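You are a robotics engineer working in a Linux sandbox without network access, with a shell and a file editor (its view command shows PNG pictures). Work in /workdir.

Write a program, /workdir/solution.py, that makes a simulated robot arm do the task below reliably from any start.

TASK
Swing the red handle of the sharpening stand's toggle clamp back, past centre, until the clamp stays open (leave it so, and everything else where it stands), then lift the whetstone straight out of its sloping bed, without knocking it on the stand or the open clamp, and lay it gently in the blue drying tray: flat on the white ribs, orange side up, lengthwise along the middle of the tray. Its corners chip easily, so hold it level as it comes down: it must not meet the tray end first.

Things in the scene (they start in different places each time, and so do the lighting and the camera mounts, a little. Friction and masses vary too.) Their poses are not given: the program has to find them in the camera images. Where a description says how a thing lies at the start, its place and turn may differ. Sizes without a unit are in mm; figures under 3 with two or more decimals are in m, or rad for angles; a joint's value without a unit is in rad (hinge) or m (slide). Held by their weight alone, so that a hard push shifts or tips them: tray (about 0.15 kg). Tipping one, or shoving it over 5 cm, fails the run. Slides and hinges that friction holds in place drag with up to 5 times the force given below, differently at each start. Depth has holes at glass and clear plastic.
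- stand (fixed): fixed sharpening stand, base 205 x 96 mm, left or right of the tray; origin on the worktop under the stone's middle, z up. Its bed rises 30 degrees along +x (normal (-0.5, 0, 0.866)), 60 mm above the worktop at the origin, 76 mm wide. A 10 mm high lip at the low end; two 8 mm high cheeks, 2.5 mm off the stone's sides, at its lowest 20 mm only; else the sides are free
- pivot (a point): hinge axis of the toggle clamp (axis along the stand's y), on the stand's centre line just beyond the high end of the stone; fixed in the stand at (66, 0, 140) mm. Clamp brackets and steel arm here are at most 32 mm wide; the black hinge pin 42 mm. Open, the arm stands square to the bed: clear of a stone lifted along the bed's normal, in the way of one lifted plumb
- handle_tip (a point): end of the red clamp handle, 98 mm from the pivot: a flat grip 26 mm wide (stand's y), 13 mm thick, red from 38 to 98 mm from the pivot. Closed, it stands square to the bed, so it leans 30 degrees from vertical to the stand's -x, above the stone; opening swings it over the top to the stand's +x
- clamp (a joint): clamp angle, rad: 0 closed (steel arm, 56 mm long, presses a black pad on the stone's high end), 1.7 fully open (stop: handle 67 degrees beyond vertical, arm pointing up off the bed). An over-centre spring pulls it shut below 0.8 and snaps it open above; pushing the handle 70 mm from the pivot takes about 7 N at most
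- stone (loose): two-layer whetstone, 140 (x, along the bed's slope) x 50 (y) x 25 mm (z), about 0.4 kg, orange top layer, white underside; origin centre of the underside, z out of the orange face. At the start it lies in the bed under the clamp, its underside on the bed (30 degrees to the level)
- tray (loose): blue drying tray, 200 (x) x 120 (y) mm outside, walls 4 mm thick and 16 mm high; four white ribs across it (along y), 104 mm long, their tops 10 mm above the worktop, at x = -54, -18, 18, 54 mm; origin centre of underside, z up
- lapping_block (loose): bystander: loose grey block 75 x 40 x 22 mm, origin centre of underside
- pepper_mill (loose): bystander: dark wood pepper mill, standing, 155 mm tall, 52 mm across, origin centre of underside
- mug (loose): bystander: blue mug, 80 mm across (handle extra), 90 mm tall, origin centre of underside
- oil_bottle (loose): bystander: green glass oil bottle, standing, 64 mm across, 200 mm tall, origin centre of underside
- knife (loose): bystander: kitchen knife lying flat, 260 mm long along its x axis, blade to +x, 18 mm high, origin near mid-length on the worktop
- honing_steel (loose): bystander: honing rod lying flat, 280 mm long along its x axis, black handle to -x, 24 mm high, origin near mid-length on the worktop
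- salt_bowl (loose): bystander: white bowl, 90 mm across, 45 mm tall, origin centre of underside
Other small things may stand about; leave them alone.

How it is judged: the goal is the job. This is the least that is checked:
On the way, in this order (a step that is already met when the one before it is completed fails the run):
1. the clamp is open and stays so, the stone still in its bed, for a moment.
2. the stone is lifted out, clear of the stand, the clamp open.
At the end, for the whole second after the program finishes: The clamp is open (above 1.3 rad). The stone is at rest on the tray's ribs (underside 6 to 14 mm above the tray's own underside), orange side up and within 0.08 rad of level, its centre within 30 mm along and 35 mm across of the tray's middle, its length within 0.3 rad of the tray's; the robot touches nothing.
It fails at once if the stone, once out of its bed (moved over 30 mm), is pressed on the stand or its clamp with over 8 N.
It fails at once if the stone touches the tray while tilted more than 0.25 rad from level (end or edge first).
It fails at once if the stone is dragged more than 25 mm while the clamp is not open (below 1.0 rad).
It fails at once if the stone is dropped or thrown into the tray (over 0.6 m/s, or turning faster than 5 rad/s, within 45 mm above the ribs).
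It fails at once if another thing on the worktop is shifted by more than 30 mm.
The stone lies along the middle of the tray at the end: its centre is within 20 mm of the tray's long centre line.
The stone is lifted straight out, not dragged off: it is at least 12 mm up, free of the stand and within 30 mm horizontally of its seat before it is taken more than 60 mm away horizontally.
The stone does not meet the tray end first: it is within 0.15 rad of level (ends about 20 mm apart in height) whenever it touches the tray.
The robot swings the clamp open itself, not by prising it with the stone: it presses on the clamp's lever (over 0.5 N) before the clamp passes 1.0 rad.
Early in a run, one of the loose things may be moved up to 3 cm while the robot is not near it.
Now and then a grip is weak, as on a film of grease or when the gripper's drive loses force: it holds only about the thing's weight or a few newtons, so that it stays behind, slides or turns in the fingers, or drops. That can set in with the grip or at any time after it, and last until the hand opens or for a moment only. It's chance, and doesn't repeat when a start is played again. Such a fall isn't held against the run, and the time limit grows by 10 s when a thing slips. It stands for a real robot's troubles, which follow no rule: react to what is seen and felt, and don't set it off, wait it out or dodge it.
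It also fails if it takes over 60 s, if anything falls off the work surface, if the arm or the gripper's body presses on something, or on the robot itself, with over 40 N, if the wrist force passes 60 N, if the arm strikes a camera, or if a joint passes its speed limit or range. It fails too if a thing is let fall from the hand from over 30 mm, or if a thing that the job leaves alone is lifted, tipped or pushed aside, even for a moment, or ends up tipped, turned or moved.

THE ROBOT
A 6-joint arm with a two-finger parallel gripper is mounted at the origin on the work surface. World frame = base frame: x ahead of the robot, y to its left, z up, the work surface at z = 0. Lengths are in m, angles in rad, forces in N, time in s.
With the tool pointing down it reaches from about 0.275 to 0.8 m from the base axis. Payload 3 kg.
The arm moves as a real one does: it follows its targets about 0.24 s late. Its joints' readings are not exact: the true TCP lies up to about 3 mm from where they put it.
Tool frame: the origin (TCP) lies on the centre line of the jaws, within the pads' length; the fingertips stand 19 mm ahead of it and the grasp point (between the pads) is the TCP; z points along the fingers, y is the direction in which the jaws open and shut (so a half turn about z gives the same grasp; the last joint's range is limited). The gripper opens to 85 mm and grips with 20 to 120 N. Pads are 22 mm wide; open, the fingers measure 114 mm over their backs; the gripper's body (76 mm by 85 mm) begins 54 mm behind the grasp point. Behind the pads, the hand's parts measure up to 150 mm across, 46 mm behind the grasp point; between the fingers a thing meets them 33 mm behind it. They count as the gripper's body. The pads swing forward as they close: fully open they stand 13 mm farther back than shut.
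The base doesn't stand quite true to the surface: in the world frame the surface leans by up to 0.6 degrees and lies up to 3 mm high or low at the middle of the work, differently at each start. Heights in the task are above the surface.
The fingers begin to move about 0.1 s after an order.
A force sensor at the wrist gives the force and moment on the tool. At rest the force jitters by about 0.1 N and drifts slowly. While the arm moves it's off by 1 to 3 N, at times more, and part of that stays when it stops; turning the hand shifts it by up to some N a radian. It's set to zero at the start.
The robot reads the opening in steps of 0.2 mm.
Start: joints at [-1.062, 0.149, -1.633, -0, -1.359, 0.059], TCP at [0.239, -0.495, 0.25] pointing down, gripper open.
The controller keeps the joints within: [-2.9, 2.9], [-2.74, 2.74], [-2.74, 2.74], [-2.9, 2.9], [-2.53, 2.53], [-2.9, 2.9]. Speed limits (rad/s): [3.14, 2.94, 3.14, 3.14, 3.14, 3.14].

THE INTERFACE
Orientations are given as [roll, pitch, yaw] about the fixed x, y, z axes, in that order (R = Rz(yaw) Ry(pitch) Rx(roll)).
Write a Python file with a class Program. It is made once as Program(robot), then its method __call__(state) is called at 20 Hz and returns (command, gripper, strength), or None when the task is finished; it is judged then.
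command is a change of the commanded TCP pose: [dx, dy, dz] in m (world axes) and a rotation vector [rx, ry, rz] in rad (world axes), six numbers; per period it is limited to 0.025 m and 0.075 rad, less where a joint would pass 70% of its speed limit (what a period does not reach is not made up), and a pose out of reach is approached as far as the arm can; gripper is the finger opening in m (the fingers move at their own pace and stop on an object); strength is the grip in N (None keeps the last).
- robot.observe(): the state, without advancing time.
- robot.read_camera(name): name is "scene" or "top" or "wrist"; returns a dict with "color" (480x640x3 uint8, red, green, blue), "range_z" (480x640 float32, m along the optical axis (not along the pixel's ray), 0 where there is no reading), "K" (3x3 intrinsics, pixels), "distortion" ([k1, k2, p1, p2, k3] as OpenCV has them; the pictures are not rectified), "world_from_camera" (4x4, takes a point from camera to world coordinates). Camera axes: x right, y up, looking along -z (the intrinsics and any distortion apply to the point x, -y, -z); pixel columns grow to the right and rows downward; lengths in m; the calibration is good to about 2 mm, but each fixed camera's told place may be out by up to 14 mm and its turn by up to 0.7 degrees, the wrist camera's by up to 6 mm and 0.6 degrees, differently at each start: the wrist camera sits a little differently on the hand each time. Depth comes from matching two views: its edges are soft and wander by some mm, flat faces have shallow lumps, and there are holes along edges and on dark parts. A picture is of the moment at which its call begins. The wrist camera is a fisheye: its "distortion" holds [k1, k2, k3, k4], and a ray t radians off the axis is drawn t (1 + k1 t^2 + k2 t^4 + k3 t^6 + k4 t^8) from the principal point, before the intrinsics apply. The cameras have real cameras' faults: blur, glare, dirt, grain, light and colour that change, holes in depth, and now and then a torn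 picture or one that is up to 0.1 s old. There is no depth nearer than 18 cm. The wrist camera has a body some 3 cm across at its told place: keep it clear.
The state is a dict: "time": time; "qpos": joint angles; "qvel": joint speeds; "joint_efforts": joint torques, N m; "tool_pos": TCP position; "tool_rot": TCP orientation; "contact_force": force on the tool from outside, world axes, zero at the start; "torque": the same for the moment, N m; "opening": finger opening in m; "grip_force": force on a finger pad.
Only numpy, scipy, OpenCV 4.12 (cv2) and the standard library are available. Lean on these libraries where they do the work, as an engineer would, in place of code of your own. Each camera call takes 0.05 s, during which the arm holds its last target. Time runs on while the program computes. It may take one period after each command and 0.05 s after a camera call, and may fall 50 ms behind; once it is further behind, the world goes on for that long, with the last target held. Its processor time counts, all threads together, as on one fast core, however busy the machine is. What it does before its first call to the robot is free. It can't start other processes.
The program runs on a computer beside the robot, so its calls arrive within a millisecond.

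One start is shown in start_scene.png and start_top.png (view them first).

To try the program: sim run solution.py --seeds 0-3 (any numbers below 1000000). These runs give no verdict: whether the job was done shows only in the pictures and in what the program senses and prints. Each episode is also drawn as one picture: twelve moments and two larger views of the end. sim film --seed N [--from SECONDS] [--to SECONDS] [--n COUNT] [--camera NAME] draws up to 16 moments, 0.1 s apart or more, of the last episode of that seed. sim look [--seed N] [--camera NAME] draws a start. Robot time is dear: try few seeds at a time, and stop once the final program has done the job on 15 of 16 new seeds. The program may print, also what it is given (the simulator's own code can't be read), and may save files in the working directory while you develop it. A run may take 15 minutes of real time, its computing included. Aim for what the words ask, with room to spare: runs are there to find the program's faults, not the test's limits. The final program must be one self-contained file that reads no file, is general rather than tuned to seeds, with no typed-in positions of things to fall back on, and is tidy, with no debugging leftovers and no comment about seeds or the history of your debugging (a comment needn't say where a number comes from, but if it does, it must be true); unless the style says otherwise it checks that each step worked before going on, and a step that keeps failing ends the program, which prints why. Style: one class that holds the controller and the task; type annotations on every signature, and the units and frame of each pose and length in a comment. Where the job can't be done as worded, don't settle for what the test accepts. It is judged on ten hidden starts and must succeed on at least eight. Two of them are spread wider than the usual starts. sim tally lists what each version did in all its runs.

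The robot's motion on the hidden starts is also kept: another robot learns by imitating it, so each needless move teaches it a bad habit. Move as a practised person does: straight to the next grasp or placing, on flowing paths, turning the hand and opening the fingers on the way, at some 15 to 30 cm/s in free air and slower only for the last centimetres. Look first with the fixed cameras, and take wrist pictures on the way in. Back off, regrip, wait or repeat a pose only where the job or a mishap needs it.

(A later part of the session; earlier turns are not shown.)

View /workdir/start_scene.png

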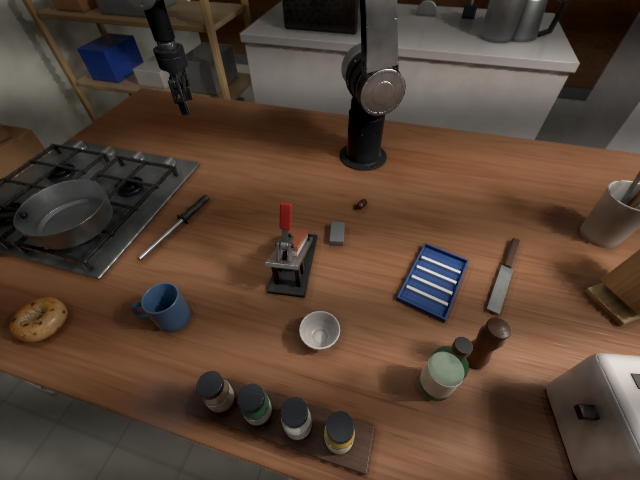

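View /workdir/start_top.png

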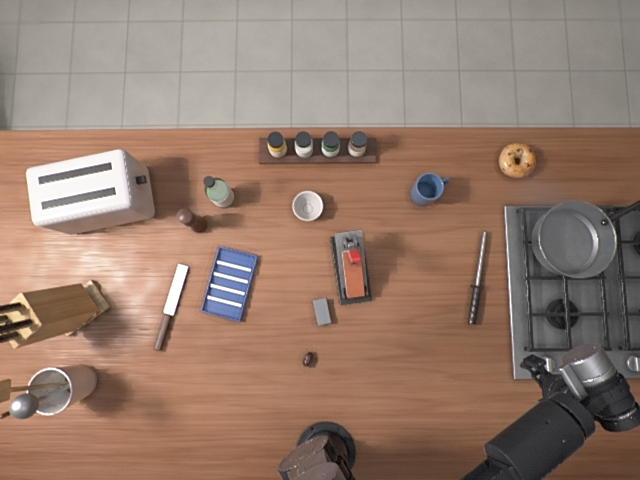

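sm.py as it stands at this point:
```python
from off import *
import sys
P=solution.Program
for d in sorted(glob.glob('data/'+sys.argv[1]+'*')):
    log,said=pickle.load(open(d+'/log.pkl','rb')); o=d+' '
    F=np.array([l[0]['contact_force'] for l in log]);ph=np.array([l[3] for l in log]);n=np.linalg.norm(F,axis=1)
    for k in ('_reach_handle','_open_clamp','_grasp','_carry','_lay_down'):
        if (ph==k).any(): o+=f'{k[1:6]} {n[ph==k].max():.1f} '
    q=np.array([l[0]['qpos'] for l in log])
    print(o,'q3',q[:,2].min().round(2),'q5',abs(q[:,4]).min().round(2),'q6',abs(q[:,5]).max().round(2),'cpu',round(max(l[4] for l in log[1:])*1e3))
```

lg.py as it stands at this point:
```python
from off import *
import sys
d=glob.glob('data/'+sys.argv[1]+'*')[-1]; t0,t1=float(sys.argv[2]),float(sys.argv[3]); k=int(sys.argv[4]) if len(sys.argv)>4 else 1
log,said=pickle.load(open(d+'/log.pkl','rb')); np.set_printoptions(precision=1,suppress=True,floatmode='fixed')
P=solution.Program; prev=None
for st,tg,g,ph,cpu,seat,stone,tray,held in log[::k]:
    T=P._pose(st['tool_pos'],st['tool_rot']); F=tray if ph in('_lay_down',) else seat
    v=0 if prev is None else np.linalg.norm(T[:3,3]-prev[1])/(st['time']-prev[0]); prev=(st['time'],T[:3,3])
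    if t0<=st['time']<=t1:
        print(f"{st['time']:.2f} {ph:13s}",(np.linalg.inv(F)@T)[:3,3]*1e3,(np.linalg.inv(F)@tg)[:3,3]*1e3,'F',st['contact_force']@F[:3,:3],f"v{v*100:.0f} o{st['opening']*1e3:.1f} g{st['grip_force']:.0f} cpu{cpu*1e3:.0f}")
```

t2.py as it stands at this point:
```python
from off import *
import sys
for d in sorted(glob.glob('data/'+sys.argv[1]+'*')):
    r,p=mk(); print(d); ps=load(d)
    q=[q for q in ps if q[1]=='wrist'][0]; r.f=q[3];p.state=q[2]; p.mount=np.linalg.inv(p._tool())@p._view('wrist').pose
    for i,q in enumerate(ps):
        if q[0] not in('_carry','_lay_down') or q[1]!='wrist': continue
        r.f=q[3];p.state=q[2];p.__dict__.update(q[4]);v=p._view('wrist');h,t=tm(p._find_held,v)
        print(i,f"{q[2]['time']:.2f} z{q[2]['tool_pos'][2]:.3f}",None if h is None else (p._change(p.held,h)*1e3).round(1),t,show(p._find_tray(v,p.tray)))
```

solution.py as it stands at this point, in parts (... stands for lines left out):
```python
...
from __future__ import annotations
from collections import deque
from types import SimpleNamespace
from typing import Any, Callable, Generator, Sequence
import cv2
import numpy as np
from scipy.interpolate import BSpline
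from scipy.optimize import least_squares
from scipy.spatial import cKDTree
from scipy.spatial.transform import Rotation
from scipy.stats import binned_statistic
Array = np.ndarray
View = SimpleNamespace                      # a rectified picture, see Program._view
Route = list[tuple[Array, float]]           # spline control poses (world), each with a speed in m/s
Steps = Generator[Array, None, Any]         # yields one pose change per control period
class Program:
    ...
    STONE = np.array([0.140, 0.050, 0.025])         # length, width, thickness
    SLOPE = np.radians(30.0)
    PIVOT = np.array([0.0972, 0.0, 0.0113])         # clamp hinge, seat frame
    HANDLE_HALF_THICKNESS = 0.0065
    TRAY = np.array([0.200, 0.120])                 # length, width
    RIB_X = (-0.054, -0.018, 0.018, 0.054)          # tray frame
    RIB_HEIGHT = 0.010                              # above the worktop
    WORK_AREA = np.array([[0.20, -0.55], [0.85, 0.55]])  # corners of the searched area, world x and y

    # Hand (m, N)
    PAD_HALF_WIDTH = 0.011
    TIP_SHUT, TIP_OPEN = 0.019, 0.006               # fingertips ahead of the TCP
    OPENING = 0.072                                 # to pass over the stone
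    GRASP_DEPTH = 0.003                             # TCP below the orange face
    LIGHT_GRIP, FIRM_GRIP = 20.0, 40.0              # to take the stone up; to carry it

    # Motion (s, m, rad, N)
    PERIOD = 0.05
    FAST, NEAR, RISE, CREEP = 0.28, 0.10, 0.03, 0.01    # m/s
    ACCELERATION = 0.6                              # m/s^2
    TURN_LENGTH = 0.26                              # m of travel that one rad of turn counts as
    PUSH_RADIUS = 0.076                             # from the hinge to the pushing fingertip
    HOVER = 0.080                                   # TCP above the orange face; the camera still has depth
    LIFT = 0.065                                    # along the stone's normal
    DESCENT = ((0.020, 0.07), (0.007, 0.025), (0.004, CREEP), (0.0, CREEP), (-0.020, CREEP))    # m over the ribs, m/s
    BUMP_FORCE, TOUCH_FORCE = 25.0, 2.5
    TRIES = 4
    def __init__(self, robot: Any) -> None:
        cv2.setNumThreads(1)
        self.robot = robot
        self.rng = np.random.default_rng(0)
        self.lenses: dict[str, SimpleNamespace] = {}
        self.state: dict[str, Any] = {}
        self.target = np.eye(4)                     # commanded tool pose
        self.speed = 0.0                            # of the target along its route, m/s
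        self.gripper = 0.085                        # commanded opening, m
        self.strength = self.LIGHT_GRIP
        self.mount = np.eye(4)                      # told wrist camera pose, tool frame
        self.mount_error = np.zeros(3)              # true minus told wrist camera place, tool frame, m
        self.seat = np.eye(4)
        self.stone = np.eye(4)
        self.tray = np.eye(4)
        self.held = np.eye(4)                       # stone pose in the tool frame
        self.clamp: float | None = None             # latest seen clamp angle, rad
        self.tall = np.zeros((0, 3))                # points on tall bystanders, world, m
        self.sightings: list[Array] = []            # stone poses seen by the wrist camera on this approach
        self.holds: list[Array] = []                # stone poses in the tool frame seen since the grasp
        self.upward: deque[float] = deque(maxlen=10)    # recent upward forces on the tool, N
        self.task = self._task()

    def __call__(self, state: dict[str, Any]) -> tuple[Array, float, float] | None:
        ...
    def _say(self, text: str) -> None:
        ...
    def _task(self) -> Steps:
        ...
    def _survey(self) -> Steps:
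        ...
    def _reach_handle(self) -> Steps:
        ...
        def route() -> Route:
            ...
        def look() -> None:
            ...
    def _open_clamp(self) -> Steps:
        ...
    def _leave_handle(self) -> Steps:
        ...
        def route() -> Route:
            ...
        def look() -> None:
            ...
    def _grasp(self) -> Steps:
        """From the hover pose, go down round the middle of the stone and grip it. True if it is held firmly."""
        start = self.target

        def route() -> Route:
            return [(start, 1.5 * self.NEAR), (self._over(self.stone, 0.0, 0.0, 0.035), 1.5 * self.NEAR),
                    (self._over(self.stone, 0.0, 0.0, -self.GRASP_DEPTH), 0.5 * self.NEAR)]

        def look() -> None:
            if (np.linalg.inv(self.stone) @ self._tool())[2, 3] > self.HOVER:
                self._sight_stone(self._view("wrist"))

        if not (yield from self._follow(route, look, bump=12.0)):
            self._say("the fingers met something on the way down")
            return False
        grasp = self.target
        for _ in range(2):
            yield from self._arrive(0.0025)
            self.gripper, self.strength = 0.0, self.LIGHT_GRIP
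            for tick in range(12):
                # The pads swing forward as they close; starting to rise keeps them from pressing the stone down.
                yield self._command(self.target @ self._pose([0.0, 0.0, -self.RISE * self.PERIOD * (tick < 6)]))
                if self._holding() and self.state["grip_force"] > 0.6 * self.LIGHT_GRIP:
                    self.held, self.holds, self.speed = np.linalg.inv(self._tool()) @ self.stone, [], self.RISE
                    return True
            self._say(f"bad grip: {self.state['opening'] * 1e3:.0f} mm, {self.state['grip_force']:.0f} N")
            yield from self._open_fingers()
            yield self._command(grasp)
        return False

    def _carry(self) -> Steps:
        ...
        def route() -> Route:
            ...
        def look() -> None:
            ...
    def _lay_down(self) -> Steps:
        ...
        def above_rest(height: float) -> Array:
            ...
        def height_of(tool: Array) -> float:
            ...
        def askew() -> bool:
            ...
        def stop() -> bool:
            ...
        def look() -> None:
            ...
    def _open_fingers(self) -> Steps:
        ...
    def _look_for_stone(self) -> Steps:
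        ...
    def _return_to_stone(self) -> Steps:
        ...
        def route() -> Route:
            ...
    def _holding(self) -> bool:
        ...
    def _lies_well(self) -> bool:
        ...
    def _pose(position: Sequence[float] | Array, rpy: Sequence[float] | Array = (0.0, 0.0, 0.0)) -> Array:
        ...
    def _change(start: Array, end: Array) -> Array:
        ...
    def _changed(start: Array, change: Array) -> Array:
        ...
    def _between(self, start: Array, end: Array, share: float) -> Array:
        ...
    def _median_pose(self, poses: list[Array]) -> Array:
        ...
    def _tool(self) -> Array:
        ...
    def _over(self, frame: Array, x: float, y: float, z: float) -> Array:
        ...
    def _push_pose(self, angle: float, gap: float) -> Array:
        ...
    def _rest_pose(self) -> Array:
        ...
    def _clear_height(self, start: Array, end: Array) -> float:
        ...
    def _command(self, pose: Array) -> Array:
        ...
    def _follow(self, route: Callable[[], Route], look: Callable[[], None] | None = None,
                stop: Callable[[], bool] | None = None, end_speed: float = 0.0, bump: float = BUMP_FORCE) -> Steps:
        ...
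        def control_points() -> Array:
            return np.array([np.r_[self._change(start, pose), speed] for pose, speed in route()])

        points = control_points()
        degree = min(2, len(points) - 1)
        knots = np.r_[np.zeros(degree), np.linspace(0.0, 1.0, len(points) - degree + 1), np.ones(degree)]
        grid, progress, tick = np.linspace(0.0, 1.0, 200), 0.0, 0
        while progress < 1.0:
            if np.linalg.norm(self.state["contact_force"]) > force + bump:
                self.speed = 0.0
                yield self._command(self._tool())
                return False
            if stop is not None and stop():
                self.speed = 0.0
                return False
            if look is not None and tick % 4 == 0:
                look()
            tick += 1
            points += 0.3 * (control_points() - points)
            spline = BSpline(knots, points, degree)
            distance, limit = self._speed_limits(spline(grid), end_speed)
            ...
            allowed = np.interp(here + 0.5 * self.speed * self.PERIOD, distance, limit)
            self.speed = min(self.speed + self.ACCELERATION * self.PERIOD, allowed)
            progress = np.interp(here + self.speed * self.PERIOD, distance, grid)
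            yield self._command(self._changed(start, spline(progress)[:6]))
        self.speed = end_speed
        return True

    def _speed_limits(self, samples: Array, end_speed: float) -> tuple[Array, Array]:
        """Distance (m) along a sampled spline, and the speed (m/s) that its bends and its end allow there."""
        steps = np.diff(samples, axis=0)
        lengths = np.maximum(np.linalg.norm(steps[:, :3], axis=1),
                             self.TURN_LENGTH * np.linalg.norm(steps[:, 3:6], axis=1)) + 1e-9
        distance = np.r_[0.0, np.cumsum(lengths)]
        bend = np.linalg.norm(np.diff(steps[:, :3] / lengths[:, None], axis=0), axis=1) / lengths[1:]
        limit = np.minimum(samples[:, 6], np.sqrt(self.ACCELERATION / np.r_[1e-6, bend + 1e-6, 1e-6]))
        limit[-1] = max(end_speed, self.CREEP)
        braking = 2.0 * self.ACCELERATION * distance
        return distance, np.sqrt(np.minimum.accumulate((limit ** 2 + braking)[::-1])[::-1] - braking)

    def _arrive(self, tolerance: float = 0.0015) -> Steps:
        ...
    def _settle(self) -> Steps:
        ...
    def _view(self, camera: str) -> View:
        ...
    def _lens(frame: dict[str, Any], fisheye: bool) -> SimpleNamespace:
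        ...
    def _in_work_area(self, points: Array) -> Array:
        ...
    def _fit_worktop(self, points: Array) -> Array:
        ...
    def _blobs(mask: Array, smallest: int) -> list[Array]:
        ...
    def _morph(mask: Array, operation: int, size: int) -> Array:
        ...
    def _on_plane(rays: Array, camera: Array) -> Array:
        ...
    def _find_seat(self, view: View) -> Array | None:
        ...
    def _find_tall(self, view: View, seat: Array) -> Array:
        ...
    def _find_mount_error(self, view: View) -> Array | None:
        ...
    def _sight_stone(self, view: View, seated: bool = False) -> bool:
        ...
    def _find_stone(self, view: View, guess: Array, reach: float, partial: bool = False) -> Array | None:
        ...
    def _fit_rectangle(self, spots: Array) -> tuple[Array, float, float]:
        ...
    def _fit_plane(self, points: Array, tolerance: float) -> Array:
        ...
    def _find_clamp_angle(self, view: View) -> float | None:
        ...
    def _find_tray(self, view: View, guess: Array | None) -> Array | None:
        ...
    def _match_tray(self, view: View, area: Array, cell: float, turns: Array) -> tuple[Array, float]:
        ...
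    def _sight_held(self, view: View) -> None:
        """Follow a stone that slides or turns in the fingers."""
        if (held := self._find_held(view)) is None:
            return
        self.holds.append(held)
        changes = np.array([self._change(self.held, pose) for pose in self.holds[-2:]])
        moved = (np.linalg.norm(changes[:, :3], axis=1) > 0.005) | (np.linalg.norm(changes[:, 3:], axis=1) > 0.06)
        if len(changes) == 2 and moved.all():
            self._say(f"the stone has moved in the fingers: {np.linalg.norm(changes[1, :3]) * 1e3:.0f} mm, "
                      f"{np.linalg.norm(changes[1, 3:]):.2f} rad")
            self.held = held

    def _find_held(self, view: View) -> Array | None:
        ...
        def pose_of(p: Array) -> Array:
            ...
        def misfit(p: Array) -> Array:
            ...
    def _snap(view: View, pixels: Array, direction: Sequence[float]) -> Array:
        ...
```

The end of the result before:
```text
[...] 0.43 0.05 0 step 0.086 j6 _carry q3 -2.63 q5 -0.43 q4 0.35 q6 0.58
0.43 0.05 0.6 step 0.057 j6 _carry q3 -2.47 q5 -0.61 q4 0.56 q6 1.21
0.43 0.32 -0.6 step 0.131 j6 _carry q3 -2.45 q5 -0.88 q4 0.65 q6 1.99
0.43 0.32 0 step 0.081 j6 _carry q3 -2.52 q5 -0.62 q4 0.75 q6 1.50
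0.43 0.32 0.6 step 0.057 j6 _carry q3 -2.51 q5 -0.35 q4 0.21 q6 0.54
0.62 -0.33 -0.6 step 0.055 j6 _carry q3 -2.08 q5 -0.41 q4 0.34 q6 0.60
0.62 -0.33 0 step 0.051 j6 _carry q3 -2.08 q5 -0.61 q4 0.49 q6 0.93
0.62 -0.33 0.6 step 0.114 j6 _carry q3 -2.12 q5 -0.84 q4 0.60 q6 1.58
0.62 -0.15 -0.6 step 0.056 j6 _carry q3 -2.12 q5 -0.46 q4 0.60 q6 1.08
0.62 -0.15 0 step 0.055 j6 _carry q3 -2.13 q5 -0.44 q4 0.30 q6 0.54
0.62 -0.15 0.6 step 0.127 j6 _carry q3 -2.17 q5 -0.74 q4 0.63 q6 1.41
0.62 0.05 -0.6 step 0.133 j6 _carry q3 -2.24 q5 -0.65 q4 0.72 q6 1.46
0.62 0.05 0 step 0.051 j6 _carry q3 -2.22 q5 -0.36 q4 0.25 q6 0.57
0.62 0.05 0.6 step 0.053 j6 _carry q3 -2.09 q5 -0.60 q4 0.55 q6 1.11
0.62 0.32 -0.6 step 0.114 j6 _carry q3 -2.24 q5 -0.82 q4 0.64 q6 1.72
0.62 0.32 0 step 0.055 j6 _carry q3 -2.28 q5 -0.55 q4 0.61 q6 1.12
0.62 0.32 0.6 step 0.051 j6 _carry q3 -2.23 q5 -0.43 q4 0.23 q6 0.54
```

```bash
cd /workdir; python3 - <<'E'
s=open('solution.py').read()
def rep(a,b):
    global s
    assert s.count(a)==1,a
    s=s.replace(a,b)
rep("self._speed_limits(spline(grid), end_speed)","self._speed_limits(start, spline(grid), end_speed)")
rep("def _speed_limits(self, samples","def _speed_limits(self, start: Array, samples")
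rep("""        lengths = np.maximum(np.linalg.norm(steps[:, :3], axis=1),
                             self.TURN_LENGTH * np.linalg.norm(steps[:, 3:6], axis=1)) + 1e-9
""","""        bearing = np.arctan2(start[1, 3] + samples[:, 1], start[0, 3] + samples[:, 0])
        turns = np.linalg.norm(steps[:, 3:6], axis=1) + abs(np.diff(bearing))   # the wrist also undoes the base's turn
        lengths = np.maximum(np.linalg.norm(steps[:, :3], axis=1), self.TURN_LENGTH * turns) + 1e-9
""")
rep("TURN_LENGTH = 0.26","TURN_LENGTH = 0.23")
rep("GRASP_DEPTH = 0.003","GRASP_DEPTH = 0.005")
rep("""            yield from self._arrive(0.0025)
            self.gripper, self.strength = 0.0, self.LIGHT_GRIP
            for tick in range(12):
                # The pads swing forward as they close; starting to rise keeps them from pressing the stone down.
                yield self._command(self.target @ self._pose([0.0, 0.0, -self.RISE * self.PERIOD * (tick < 6)]))
""","""            yield from self._arrive(0.003)
            self.strength = self.LIGHT_GRIP
            for tick in range(14):
                # The pads swing forward as they close; starting to rise keeps them from pressing the stone down.
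                self.gripper = self.OPENING if tick < 2 else 0.0
                yield self._command(self.target @ self._pose([0.0, 0.0, -self.RISE * self.PERIOD * (tick < 8)]))
""")
rep("""        moved = (np.linalg.norm(changes[:, :3], axis=1) > 0.005) | (np.linalg.norm(changes[:, 3:], axis=1) > 0.06)
        if len(changes) == 2 and moved.all():
""","""        moved = np.maximum(np.linalg.norm(changes[:, :3], axis=1) / 0.005, np.linalg.norm(changes[:, 3:], axis=1) / 0.05)
        over_tray = np.linalg.norm((self._tool() - self.tray)[:2, 3]) < 0.03    # the outline is sharpest against blue
        if len(changes) == 2 and moved.min() > (1.0 if over_tray else 2.0):
""")
rep("""        self.speed = 0.0
        for _ in range(12):
            if np.linalg.norm((self._tool() - self.target)[:3, 3]) < tolerance:
                return
            yield np.zeros(6)
""","""        self.speed, goal = 0.0, self.target
        for tick in range(30):
            if np.linalg.norm((self._tool() - goal)[:3, 3]) < tolerance:
                return
            if tick == 14:      # at rest short of the goal: the arm's controller has clipped a command
                self.target = self._tool()
            yield self._command(goal)
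""")
open('solution.py','w').write(s)
E
OMP_NUM_THREADS=1 python3 ksim.py | sort -k5 | tail -8
cat > inject.py <<'E'

_Rec = Program
class Program(_Rec):
    MODE = @MODE@
    def __init__(s, robot):
        super().__init__(robot); s.t0=None; s.left=5; s.first=True
    def _over(s, frame, x, y, z):
        T=super()._over(frame,x,y,z)
        if s.MODE[0]=='askew' and s.first and frame is s.stone and z<0.04:
            T=T@s._pose([s.MODE[1],0,0],[0,s.MODE[2],0])
        return T
    def __call__(s, st):
        r=super().__call__(st)
        if r is None: return r
        if s.log[-1][3]=='_carry' and s.t0 is None: s.t0=st['time']; s.first=False
        if s.t0 is not None:
            if s.MODE[0]=='drop' and st['time']-s.t0>=s.MODE[1] and s.left>0:
                s.left-=1; return r[0],0.053,r[2]
            if s.MODE[0]=='askew' and st['time']-s.t0>=1.3 and s.left>0:
                s.left=0; print('true held',s._change(s._pose([0,0,-.003],[np.pi,0,0]),s.held).round(3)); s.held=s._pose([0,0,-.003],[np.pi,0,0])
        return r
E
cat > inj.sh <<'E'
(cat solution.py devtail.py; sed "s/@MODE@/$2/" inject.py) > inj_$1.py; sim run inj_$1.py --seeds $1
E
rm -rf data/r_*; sh inj.sh 9 "('drop',0.45)" & sh inj.sh 10 "('drop',1.7)" ; wait;  sh inj.sh 11 "('askew',0.02,0.25)"
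```

```text
0.39 -0.33 0.6 step 0.091 j6 _carry q3 -2.38 q5 -0.91 q4 0.61 q6 1.91
0.39 -0.15 0 step 0.095 j6 _carry q3 -2.67 q5 -0.55 q4 0.45 q6 0.81
0.62 -0.15 0.6 step 0.099 j6 _carry q3 -2.17 q5 -0.74 q4 0.63 q6 1.41
0.43 -0.15 0.6 step 0.103 j6 _carry q3 -2.51 q5 -0.84 q4 0.67 q6 1.65
0.39 -0.15 0.6 step 0.104 j6 _carry q3 -2.59 q5 -0.87 q4 0.66 q6 1.70
0.62 0.05 -0.6 step 0.105 j6 _carry q3 -2.24 q5 -0.64 q4 0.72 q6 1.46
0.43 0.05 -0.6 step 0.108 j6 _carry q3 -2.66 q5 -0.71 q4 0.75 q6 1.65
0.39 0.05 -0.6 step 0.108 j6 _carry q3 -2.75 q5 -0.77 q4 0.72 q6 1.67
seed 10: ran (19.7 s, 0.1 s of it while the program computed)
  peaks (forces smoothed over 0.04 s; joint_speed as a share of its limit): {'wrist_N': 12.4, 'joint_speed': 0.6}
  printed:
      6.2 s  the clamp is open (1.72 rad)
      9.8 s  the stone slipped out of the fingers
     10.2 s  stone in the tray frame: 23 mm along, 175 mm across, -8 mm up, tilt 0.012 rad, turn 0.139 rad
     18.2 s  stone in the tray frame: -0 mm along, -3 mm across, -0 mm up, tilt 0.014 rad, turn 0.002 rad
     18.2 s  done: the stone lies in the tray
    data/r_535_152_15834 mount [ 5.5  2.9 -3.1]
seed 10 drawn, picture: /workdir/pics/film_21_10.png
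1 run
seed 9: ran (19.65 s)
  peaks (forces smoothed over 0.04 s; joint_speed as a share of its limit): {'wrist_N': 13.14, 'joint_speed': 0.26}
  printed:
      5.3 s  the clamp is open (1.71 rad)
      7.8 s  the stone slipped out of the fingers
      8.8 s  stone in the tray frame: -323 mm along, -308 mm across, -13 mm up, tilt 0.015 rad, turn 0.116 rad
     18.3 s  stone in the tray frame: -0 mm along, 2 mm across, -0 mm up, tilt 0.002 rad, turn 0.001 rad
     18.3 s  done: the stone lies in the tray
    data/r_521_-231_15837 mount [ 1.9 -3.3  1.3]
seed 9 drawn, picture: /workdir/pics/film_22_9.png
1 run
seed 11: ran (17.3 s)
  peaks (forces smoothed over 0.04 s; joint_speed as a share of its limit): {'wrist_N': 13.07, 'joint_speed': 0.65}
  printed:
      6.5 s  the clamp is open (1.70 rad)
    true held [-0.018 -0.001 -0.005  0.002 -0.25   0.002]
     10.2 s  the stone has moved in the fingers: 19 mm, 0.22 rad
     11.3 s  the stone has turned in the fingers, levelling it
     15.9 s  stone in the tray frame: 0 mm along, -3 mm across, -0 mm up, tilt 0.010 rad, turn 0.007 rad
     15.9 s  done: the stone lies in the tray
    data/r_439_249_15869 mount [ 7.2 -2.7 -1.6]
seed 11 drawn, picture: /workdir/pics/film_23_11.png
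1 run
```

View /workdir/pics/film_22_9.png

```bash
cd /workdir; python3 sm.py r_; python3 lg.py r_521 6.2 14 2;  python3 lg.py r_439 10 16 2; OMP_NUM_THREADS=1 python3 t2.py r_439
```

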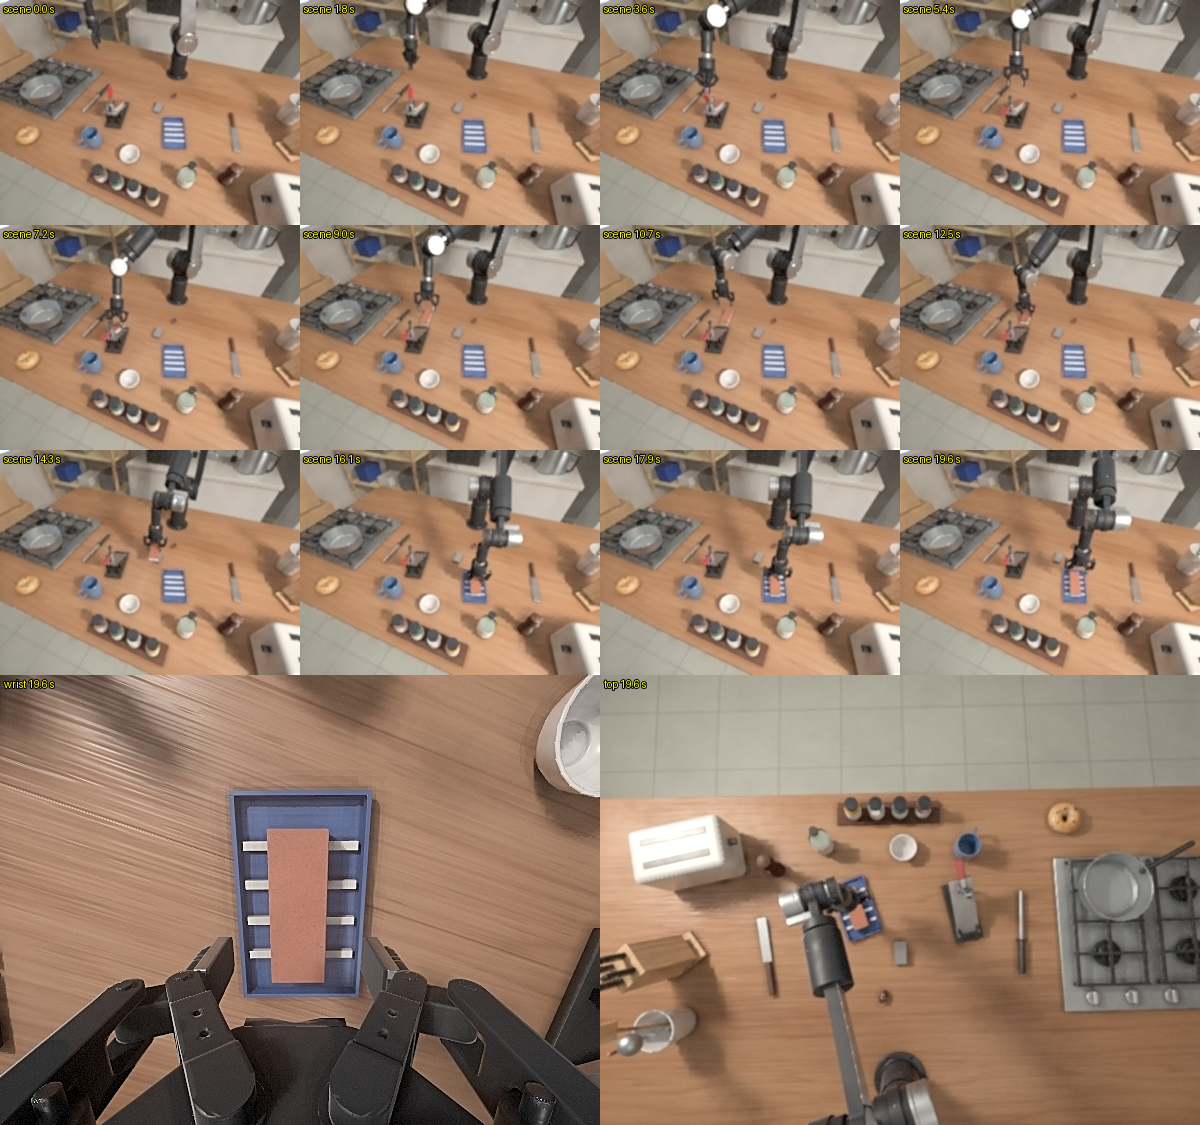

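```text
data/r_439_249_15869 reach 1.9 open_ 14.4 grasp 1.4 carry 5.9 lay_d 11.1  q3 -2.56 q5 0.56 q6 2.14 cpu 61
data/r_521_-231_15837 reach 2.1 open_ 13.8 grasp 2.0 carry 7.2 lay_d 9.8  q3 -2.25 q5 0.65 q6 1.22 cpu 88
data/r_535_152_15834 reach 1.9 open_ 12.0 grasp 10.7 carry 6.9 lay_d 11.1  q3 -2.34 q5 0.56 q6 1.32 cpu 108
6.20 _grasp        [-0.0  0.5 14.6] [ 0.1  0.2 -4.3] F [-0.6  1.1 -0.6] v9 o72.0 g0 cpu0
6.30 _grasp        [0.1 0.4 6.6] [ 0.1  0.2 -4.9] F [-0.2  0.7  0.3] v8 o72.0 g0 cpu1
6.40 _grasp        [0.0 0.3 0.7] [ 0.1  0.2 -4.9] F [-0.7  0.8 -0.0] v6 o72.0 g0 cpu0
6.50 _grasp        [ 0.0  0.3 -2.4] [ 0.1  0.2 -3.4] F [ 0.4  0.9 -0.0] v3 o72.0 g0 cpu0
6.60 _grasp        [ 0.2  0.1 -3.6] [ 0.1  0.2 -0.4] F [-0.3  0.8  0.1] v1 o72.0 g0 cpu0
6.70 _grasp        [ 0.3  0.1 -3.6] [0.1 0.2 2.6] F [-0.1  0.6  0.4] v0 o72.0 g0 cpu0
6.80 _grasp        [ 0.3  0.1 -3.6] [0.1 0.2 5.6] F [-0.2  0.7  0.3] v0 o59.1 g0 cpu0
6.90 _carry        [ 1.5  0.2 -2.1] [0.2 0.2 9.6] F [-2.8  2.3 -4.0] v2 o49.6 g23 cpu1
7.00 _carry        [3.9 0.8 1.6] [ 0.6  0.2 15.8] F [-2.9  1.2 -3.2] v4 o49.0 g51 cpu0
7.10 _carry        [4.7 0.8 6.1] [ 0.9  0.3 23.3] F [-2.4  0.3 -4.1] v5 o49.0 g51 cpu0
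7.20 _carry        [ 3.3  1.0 11.4] [ 1.3  0.3 32.5] F [-2.4  0.3 -4.3] v5 o49.0 g51 cpu1
7.30 _carry        [ 2.4  0.7 18.0] [ 1.5  0.3 43.5] F [-2.7  0.3 -3.7] v7 o49.0 g51 cpu0
7.40 _carry        [ 2.1  0.3 26.2] [ 1.5  1.7 54.9] F [-2.3  0.2 -3.5] v8 o49.0 g51 cpu1
7.50 _carry        [ 2.1  0.1 36.0] [ 1.5  7.0 61.1] F [-3.1  0.1 -3.8] v10 o49.0 g51 cpu0
7.60 _carry        [ 2.8  0.4 46.8] [ 1.5 17.2 62.9] F [-0.8  0.8  0.4] v11 o53.1 g0 cpu1
7.70 _carry        [ 2.9  3.2 55.5] [ 1.5 33.6 62.9] F [-0.0  0.7  0.6] v9 o53.1 g0 cpu1
7.80 _carry        [ 0.9  8.0 61.1] [ 1.5 55.9 62.9] F [-0.4 -0.4 -0.2] v8 o47.1 g0 cpu0
7.90 _look_for_stone [-0.7 21.1 63.1] [ 1.5 55.9 67.4] F [-0.3  0.2 -0.4] v13 o32.2 g0 cpu0
8.00 _look_for_stone [-1.5 37.8 64.1] [ 1.5 56.0 77.9] F [-0.4  1.5 -0.1] v17 o30.7 g0 cpu0
8.10 _look_for_stone [-0.5 47.6 67.0] [ 1.4 56.0 92.0] F [-0.7  1.1 -0.0] v10 o45.5 g0 cpu0
8.20 _look_for_stone [ 1.7 50.3 73.4] [  1.4  56.0 100.7] F [ 0.2 -0.3 -0.8] v7 o60.2 g0 cpu1
8.30 _look_for_stone [ 2.9 54.5 83.0] [  1.4  56.0 103.4] F [-0.1  0.4  0.4] v11 o71.8 g0 cpu0
8.40 _look_for_stone [ 4.3 57.2 92.4] [  1.4  56.0 103.9] F [-0.6  0.9  0.1] v10 o72.0 g0 cpu0
8.55 _look_for_stone [  3.8  56.9 100.9] [  1.4  56.0 103.9] F [-0.4  0.3  0.8] v6 o72.0 g0 cpu40
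8.75 _return_to_stone [  2.0  56.2 103.4] [  0.5  55.7 104.4] F [-0.3  0.7  0.3] v2 o72.0 g0 cpu88
8.95 _return_to_stone [  1.6  55.9 104.0] [ -4.1  53.9 107.0] F [-0.3  0.8  0.0] v0 o72.0 g0 cpu0
9.05 _return_to_stone [  0.4  55.9 104.3] [-12.4  50.7 111.6] F [-0.3  0.4 -0.3] v1 o72.0 g0 cpu21
9.20 _return_to_stone [ -7.2  56.1 105.5] [-24.5  46.1 117.7] F [-0.8  1.0 -0.1] v5 o72.0 g0 cpu0
9.30 _return_to_stone [-11.4  54.1 109.0] [-40.5  40.2 125.0] F [-0.3  0.9 -0.5] v6 o72.0 g0 cpu22
9.45 _return_to_stone [-21.8  48.5 117.9] [-57.8  34.1 131.2] F [-1.2  0.4  0.0] v10 o72.0 g0 cpu0
9.55 _return_to_stone [-31.9  44.7 122.6] [-75.1  28.4 135.4] F [ 0.2  0.4 -0.2] v12 o72.0 g0 cpu23
9.70 _return_to_stone [-52.1  37.6 130.2] [-92.1  23.2 136.7] F [-0.2  0.5 -0.2] v15 o72.0 g0 cpu0
9.80 _return_to_stone [-64.6  33.1 133.8] [-106.7   19.4  134.5] F [ 0.3 -0.2  0.5] v14 o72.0 g0 cpu21
9.95 _return_to_stone [-85.6  26.4 136.9] [-120.9   16.5  127.4] F [ 0.1  0.1 -0.0] v15 o72.0 g0 cpu0
10.05 _return_to_stone [-97.3  22.9 136.5] [-128.2   13.3  120.5] F [-0.3  0.8  1.1] v12 o72.0 g0 cpu35
10.20 _return_to_stone [-114.5   18.5  130.5] [-129.8   10.5  117.9] F [-0.2  0.6  0.1] v13 o72.0 g0 cpu0
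10.30 _return_to_stone [-122.7   16.8  126.1] [-129.6    9.3  118.0] F [-0.3  0.5 -0.5] v9 o72.0 g0 cpu31
10.55 _grasp        [-126.7    9.3  120.4] [-131.9    9.1  114.1] F [-0.3  0.7  0.1] v4 o72.0 g0 cpu0
10.65 _grasp        [-126.7    8.1  119.8] [-137.1    8.9  105.0] F [-0.3  0.5 -0.2] v1 o72.0 g0 cpu1
10.80 _grasp        [-130.2    7.9  114.7] [-144.4    8.6   92.4] F [-0.4  0.5  0.0] v4 o72.0 g0 cpu1
10.90 _grasp        [-134.4    8.3  108.6] [-151.3    8.3   80.3] F [ 0.5 -0.0  0.1] v7 o72.0 g0 cpu0
11.00 _grasp        [-139.3    8.0  100.2] [-157.8    8.1   69.2] F [0.2 0.4 0.1] v10 o72.0 g0 cpu0
11.10 _grasp        [-145.7    7.8   89.6] [-163.5    8.0   59.1] F [0.4 1.7 0.9] v12 o72.0 g0 cpu0
11.20 _grasp        [-152.4    7.8   78.5] [-168.6    7.9   50.4] F [-0.4  0.0 -0.4] v13 o72.0 g0 cpu1
11.30 _grasp        [-158.6    7.6   68.0] [-172.8    7.9   43.0] F [-0.1  0.4 -0.1] v12 o72.0 g0 cpu0
11.40 _grasp        [-164.1    7.5   58.5] [-176.3    7.9   36.9] F [-0.2 -0.0 -0.2] v11 o72.0 g0 cpu0
11.50 _grasp        [-168.9    7.4   50.3] [-178.7    7.9   32.8] F [-0.3 -0.2  0.3] v10 o72.0 g0 cpu1
11.60 _grasp        [-172.9    7.4   43.2] [-179.0    7.9   32.3] F [-1.0 -0.1  0.7] v8 o72.0 g0 cpu0
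11.70 _grasp        [-176.1    7.4   37.9] [-179.0    7.9   32.3] F [-0.9  0.4 -0.3] v6 o72.0 g0 cpu0
11.80 _grasp        [-177.9    7.5   35.0] [-179.0    7.9   32.3] F [-0.4  1.0 -0.1] v3 o72.0 g0 cpu0
11.90 _grasp        [-178.4    7.4   33.8] [-177.5    7.9   34.9] F [-0.4  0.4  0.1] v1 o72.0 g0 cpu0
12.00 _grasp        [-178.5    7.3   33.5] [-176.0    7.9   37.5] F [-0.3  0.3  0.1] v0 o72.0 g0 cpu0
12.10 _grasp        [-178.5    7.3   33.5] [-174.5    7.9   40.1] F [-0.4  0.4  0.0] v0 o66.2 g0 cpu0
12.20 _grasp        [-178.6    7.5   33.8] [-173.0    7.9   42.7] F [-0.5  0.2 -0.3] v0 o51.5 g0 cpu0
12.30 _carry        [-178.2    8.7   36.2] [-170.5    7.9   47.5] F [-3.1  1.0 -3.7] v3 o49.0 g52 cpu0
12.40 _carry        [-176.5    9.0   39.5] [-167.3    7.9   53.6] F [-2.4  0.8 -3.8] v4 o49.0 g52 cpu1
12.50 _carry        [-174.5    9.4   43.7] [-163.3    8.0   61.0] F [-2.6  0.6 -4.0] v5 o49.0 g52 cpu0
12.60 _carry        [-172.6   10.2   48.8] [-158.4    8.0   69.9] F [-2.9  1.0 -4.3] v6 o49.0 g52 cpu0
12.70 _carry        [-168.6   10.0   55.3] [-152.4    8.1   80.4] F [-2.7  0.7 -4.1] v8 o49.0 g52 cpu2
12.80 _carry        [-162.8    8.9   63.4] [-147.9   11.2   88.1] F [-3.2  0.5 -3.9] v10 o49.0 g52 cpu0
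12.90 _carry        [-157.1    8.3   72.8] [-146.2   17.6   91.0] F [-2.5  0.4 -3.3] v11 o49.0 g52 cpu1
13.00 _carry        [-152.5    8.8   81.9] [-146.2   29.8   91.1] F [-1.8  0.5 -3.4] v10 o49.0 g52 cpu0
13.10 _carry        [-147.6    9.8   89.0] [-146.2   48.0   91.1] F [-2.5  0.1 -2.7] v9 o49.0 g52 cpu0
13.20 _carry        [-144.0   17.2   91.9] [-146.2   66.0   91.1] F [-2.5 -1.5 -2.1] v9 o49.0 g52 cpu1
13.30 _carry        [-145.0   33.3   91.9] [-144.6   80.0   90.3] F [-2.4 -0.1 -3.1] v16 o49.0 g52 cpu1
13.40 _carry        [-145.3   50.5   92.0] [-137.0   97.4   86.5] F [-3.2  0.5 -3.4] v17 o49.0 g52 cpu0
13.50 _carry        [-143.6   66.1   91.6] [-123.8  118.1   79.8] F [-3.5  0.6 -3.7] v16 o49.0 g52 cpu1
13.60 _carry        [-138.9   82.4   89.5] [-107.5  139.4   71.6] F [-2.8  0.8 -3.7] v17 o49.0 g52 cpu0
13.70 _carry        [-129.7  100.5   85.1] [-90.3 159.6  63.0] F [-2.9  0.8 -3.7] v21 o49.0 g52 cpu0
13.80 _carry        [-117.4  120.4   78.6] [-72.4 179.2  54.0] F [-2.3  0.5 -4.1] v24 o49.0 g52 cpu1
13.90 _carry        [-104.5  141.5   71.7] [-54.1 198.3  44.8] F [-2.9  0.0 -3.1] v26 o49.0 g52 cpu0
14.00 _carry        [-87.5 161.1  64.0] [-35.5 217.1  35.5] F [-3.0  0.8 -3.0] v27 o49.0 g52 cpu0
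10.10 _carry        [  53.4 -204.6   20.4] [  88.0 -262.4  -11.2] F [-0.2  1.5 -3.0] v22 o49.0 g51 cpu0
10.20 _carry        [  63.3 -219.6   13.1] [  98.7 -278.4  -23.5] F [-1.8 -0.2 -3.6] v19 o49.0 g51 cpu0
10.35 _carry        [  77.0 -239.9    0.6] [ 116.6 -295.4  -41.6] F [-1.3 -0.8 -3.7] v18 o49.0 g51 cpu1
10.45 _carry        [  85.9 -252.0   -8.9] [ 126.8 -309.7  -57.9] F [-1.8  1.4 -2.4] v18 o49.0 g51 cpu0
10.60 _carry        [ 101.9 -271.7  -28.3] [ 130.8 -319.3  -71.8] F [-0.8 -0.3 -3.3] v21 o49.0 g51 cpu0
10.70 _carry        [ 110.3 -282.9  -40.4] [ 129.7 -323.0  -82.6] F [-1.7  0.2 -2.3] v19 o49.0 g51 cpu0
10.85 _lay_down     [-4.2 28.5 79.5] [17.6 -0.9 56.1] F [ 0.3 -0.7 -3.9] v15 o49.0 g51 cpu31
11.00 _lay_down     [ 4.4 20.7 69.5] [18.5 -0.8 47.6] F [ 0.2  0.5 -3.6] v10 o49.0 g51 cpu1
11.10 _lay_down     [ 8.5 18.3 64.2] [19.1 -0.7 40.5] F [-0.2 -0.2 -3.3] v7 o49.0 g51 cpu30
11.25 _lay_down     [12.7 17.5 54.7] [19.4 -0.7 34.9] F [ 0.2 -0.5 -3.7] v7 o49.0 g51 cpu0
11.35 _lay_down     [15.0 16.9 49.9] [19.4 -0.7 34.1] F [-0.0  0.1 -3.0] v5 o49.0 g51 cpu28
11.50 _lay_down     [16.9 16.4 43.0] [19.4 -0.7 41.6] F [ 0.0  0.3 -3.6] v5 o49.0 g51 cpu0
11.60 _lay_down     [15.1 15.8 39.6] [19.4 -0.7 51.6] F [-0.6 -0.1 -4.2] v4 o49.0 g51 cpu29
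11.75 _lay_down     [14.2 15.3 41.1] [19.4 -0.7 58.9] F [ 1.1  0.4 -3.5] v1 o49.0 g51 cpu1
11.85 _lay_down     [12.3 14.3 46.2] [19.4 -0.7 60.8] F [-0.4 -0.1 -3.3] v6 o49.0 g51 cpu43
12.00 _lay_down     [11.4 14.0 55.6] [19.4 -0.7 60.8] F [-0.5  0.5 -3.1] v6 o49.0 g51 cpu1
12.10 _lay_down     [12.9 14.6 60.3] [19.4 -0.7 60.8] F [-0.0  0.3 -2.7] v5 o49.0 g51 cpu0
12.20 _lay_down     [13.7 14.9 62.4] [19.4 -0.7 60.8] F [ 0.1  0.0 -3.2] v2 o49.0 g51 cpu0
12.30 _lay_down     [13.8 15.0 63.0] [19.4 -0.7 60.8] F [-0.1 -0.0 -3.5] v1 o49.0 g51 cpu0
12.40 _lay_down     [13.9 15.1 63.4] [19.4 -0.7 60.8] F [ 0.1 -0.0 -3.4] v0 o49.0 g51 cpu0
12.50 _lay_down     [14.0 15.2 63.7] [19.4 -0.7 60.8] F [-0.0 -0.0 -3.4] v0 o49.0 g51 cpu0
12.60 _lay_down     [14.2 15.2 63.8] [19.4 -0.7 60.8] F [ 0.0 -0.0 -3.4] v0 o49.0 g51 cpu0
12.70 _lay_down     [14.2 15.2 63.9] [18.0  3.6 61.7] F [ 0.0 -0.0 -3.6] v0 o49.0 g51 cpu0
12.80 _lay_down     [14.3 15.1 64.2] [19.4 -0.7 60.8] F [-0.6  1.0 -4.8] v0 o49.0 g51 cpu0
12.90 _lay_down     [16.7 11.0 66.9] [19.4 -0.7 60.8] F [-0.6 -0.2 -2.9] v5 o49.0 g51 cpu0
13.00 _lay_down     [20.4  5.5 67.3] [19.4 -0.7 60.8] F [ 0.2 -0.6 -2.7] v7 o49.0 g51 cpu0
13.10 _lay_down     [21.2  2.0 65.5] [19.4 -0.7 60.8] F [ 0.2 -0.7 -2.7] v4 o49.0 g51 cpu0
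13.25 _lay_down     [19.6  0.0 62.4] [19.4 -0.7 56.3] F [-0.5  0.1 -3.1] v3 o49.0 g51 cpu0
13.35 _lay_down     [19.5 -0.2 61.5] [19.4 -0.7 49.4] F [ 0.3  0.3 -3.2] v1 o49.0 g51 cpu0
13.50 _lay_down     [18.2 -0.6 57.0] [19.4 -0.7 42.9] F [-0.3 -0.3 -2.7] v3 o49.0 g51 cpu0
13.60 _lay_down     [20.0 -0.3 53.3] [19.4 -0.7 36.9] F [-0.4 -0.1 -3.2] v4 o49.0 g51 cpu0
13.75 _lay_down     [22.3  0.2 47.0] [19.4 -0.7 32.2] F [-0.2 -0.0 -3.3] v4 o49.0 g51 cpu0
13.85 _lay_down     [22.0  0.3 42.0] [19.4 -0.7 28.9] F [ 0.4  0.3 -3.1] v5 o49.0 g51 cpu0
14.00 _lay_down     [20.1  0.1 34.5] [19.4 -0.7 26.6] F [ 0.3  0.3 -3.2] v5 o49.0 g51 cpu0
14.10 _lay_down     [19.6  0.1 31.1] [19.4 -0.7 25.1] F [-0.4  0.2 -3.2] v3 o49.0 g51 cpu0
14.25 _lay_down     [19.6 -0.1 27.8] [19.4 -0.7 23.9] F [ 0.1  0.3 -3.2] v2 o49.0 g51 cpu2
14.35 _lay_down     [19.5 -0.3 26.3] [19.4 -0.7 22.9] F [-0.2  0.3 -3.5] v2 o49.0 g51 cpu0
14.50 _lay_down     [19.5 -0.4 24.6] [19.4 -0.7 21.9] F [ 0.2 -0.0 -3.2] v1 o49.0 g51 cpu0
14.60 _lay_down     [19.5 -0.5 23.7] [19.4 -0.7 20.9] F [ 0.2  0.2 -3.1] v1 o49.0 g51 cpu0
14.75 _lay_down     [19.5 -0.5 22.4] [19.4 -0.7 19.9] F [ 0.0  0.4 -3.2] v1 o49.0 g51 cpu1
14.85 _lay_down     [20.0 -0.5 22.0] [19.4 -0.7 22.1] F [-2.5  0.4  7.9] v1 o49.0 g52 cpu0
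14.95 _lay_down     [20.2 -0.5 21.8] [19.4 -0.7 22.1] F [-3.0  0.2 10.7] v0 o49.0 g52 cpu0
15.05 _look_for_stone [ 112.3 -322.0 -121.1] [ 113.2 -322.4 -116.2] F [0.6 0.3 0.5] v0 o62.1 g0 cpu0
15.15 _look_for_stone [ 112.3 -322.1 -121.1] [ 116.3 -322.7 -106.1] F [0.1 0.1 0.3] v0 o72.0 g0 cpu1
15.25 _look_for_stone [ 111.8 -322.3 -120.3] [ 121.1 -323.1  -90.4] F [-0.4  0.4 -0.6] v1 o72.0 g0 cpu0
15.35 _look_for_stone [ 111.9 -323.4 -114.0] [ 127.8 -323.6  -68.9] F [-0.9  0.4 -0.7] v6 o72.0 g0 cpu0
15.45 _look_for_stone [ 116.7 -324.4 -101.7] [ 133.5 -324.1  -50.2] F [ 0.0 -0.8 -1.1] v13 o72.0 g0 cpu0
15.55 _look_for_stone [ 123.0 -325.7  -85.2] [ 137.5 -324.5  -37.3] F [-0.1  0.6 -0.9] v18 o72.0 g0 cpu2
15.65 _look_for_stone [ 129.4 -327.2  -67.3] [ 139.7 -324.7  -30.2] F [1.3 1.4 0.5] v19 o72.0 g0 cpu0
15.75 _look_for_stone [ 133.7 -328.2  -51.9] [ 140.3 -324.7  -28.3] F [ 0.3 -0.6  1.2] v16 o72.0 g0 cpu0
15.85 _look_for_stone [ 136.1 -329.1  -40.9] [ 140.3 -324.7  -28.1] F [ 0.3 -0.3  1.2] v11 o72.0 g0 cpu0
15.95               [ 136.8 -328.7  -34.6] [ 140.3 -324.7  -28.1] F [0.7 0.5 0.1] v6 o72.0 g0 cpu42
data/r_439_249_15869
17 10.00 z0.123 [ -18.    -1.5   -3.7    1.6 -230.4   14. ] 12 [445.5 -98.    8.3] [ 0.     0.    -0.311]
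18 10.25 z0.121 [ -18.    -0.9   -5.3    1.1 -221.3    9.8] 10 [ 445.  -102.     8.6] [ 0.     0.    -0.291]
19 10.50 z0.112 [  0.5   0.1  -0.5   0.2 -20.8  -5.2] 10 [ 449.8 -105.5    8.6] [ 0.     0.    -0.281]
20 10.75 z0.096 [ 1.1  0.3  1.3 -0.   1.6 -6.7] 10 [ 447.5 -101.     8.8] [ 0.     0.    -0.311]
21 10.85 z0.088 [  1.2  -0.1   0.4   0.2 -20.1   0.7] 8 [ 447.  -102.5    8.8] [ 0.     0.    -0.291]
22 11.10 z0.073 [  0.8   0.   -0.6   0.4 -38.1  -0.8] 7 [ 449.5 -101.     8.8] [ 0.     0.    -0.311]
23 11.35 z0.058 [ 0.4  0.1  0.4  0.  -4.1 -2.9] 7 [ 448.5 -101.     8.8] [ 0.     0.    -0.311]
24 11.60 z0.048 [ 0.4  0.1  0.6  0.  -0.4 -4. ] 7 [ 448.5 -100.     8.9] [ 0.     0.    -0.331]
25 11.85 z0.055 [ 0.4  0.1  0.7 -0.   1.5 -3. ] 6 [ 448.5 -101.     8.8] [ 0.     0.    -0.311]
26 13.15 z0.073 [  0.5  -0.    0.2   0.1 -12.2  -1.1] 8 [ 448.5 -101.     8.6] [ 0.     0.    -0.291]
27 13.40 z0.069 [  0.5  -0.1   0.3   0.1 -13.9   1. ] 8 [448.5 -99.5   8.5] [ 0.     0.    -0.291]
28 13.65 z0.060 [  0.5  -0.    0.2   0.1 -15.   -0.4] 8 [449.5 -98.5   8.5] [ 0.     0.    -0.311]
29 13.90 z0.048 [  0.5   0.    0.1   0.2 -21.5  -1.7] 8 [ 448.  -100.     8.5] [ 0.     0.    -0.291]
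30 14.15 z0.038 [  0.4  -0.    0.5   0.2 -17.6  -0.9] 9 None
31 14.40 z0.034 [  0.5   0.    0.4   0.2 -20.5  -1.3] 8 None
32 14.65 z0.032 [  0.5   0.1   0.3   0.2 -23.8  -2.4] 8 None
```

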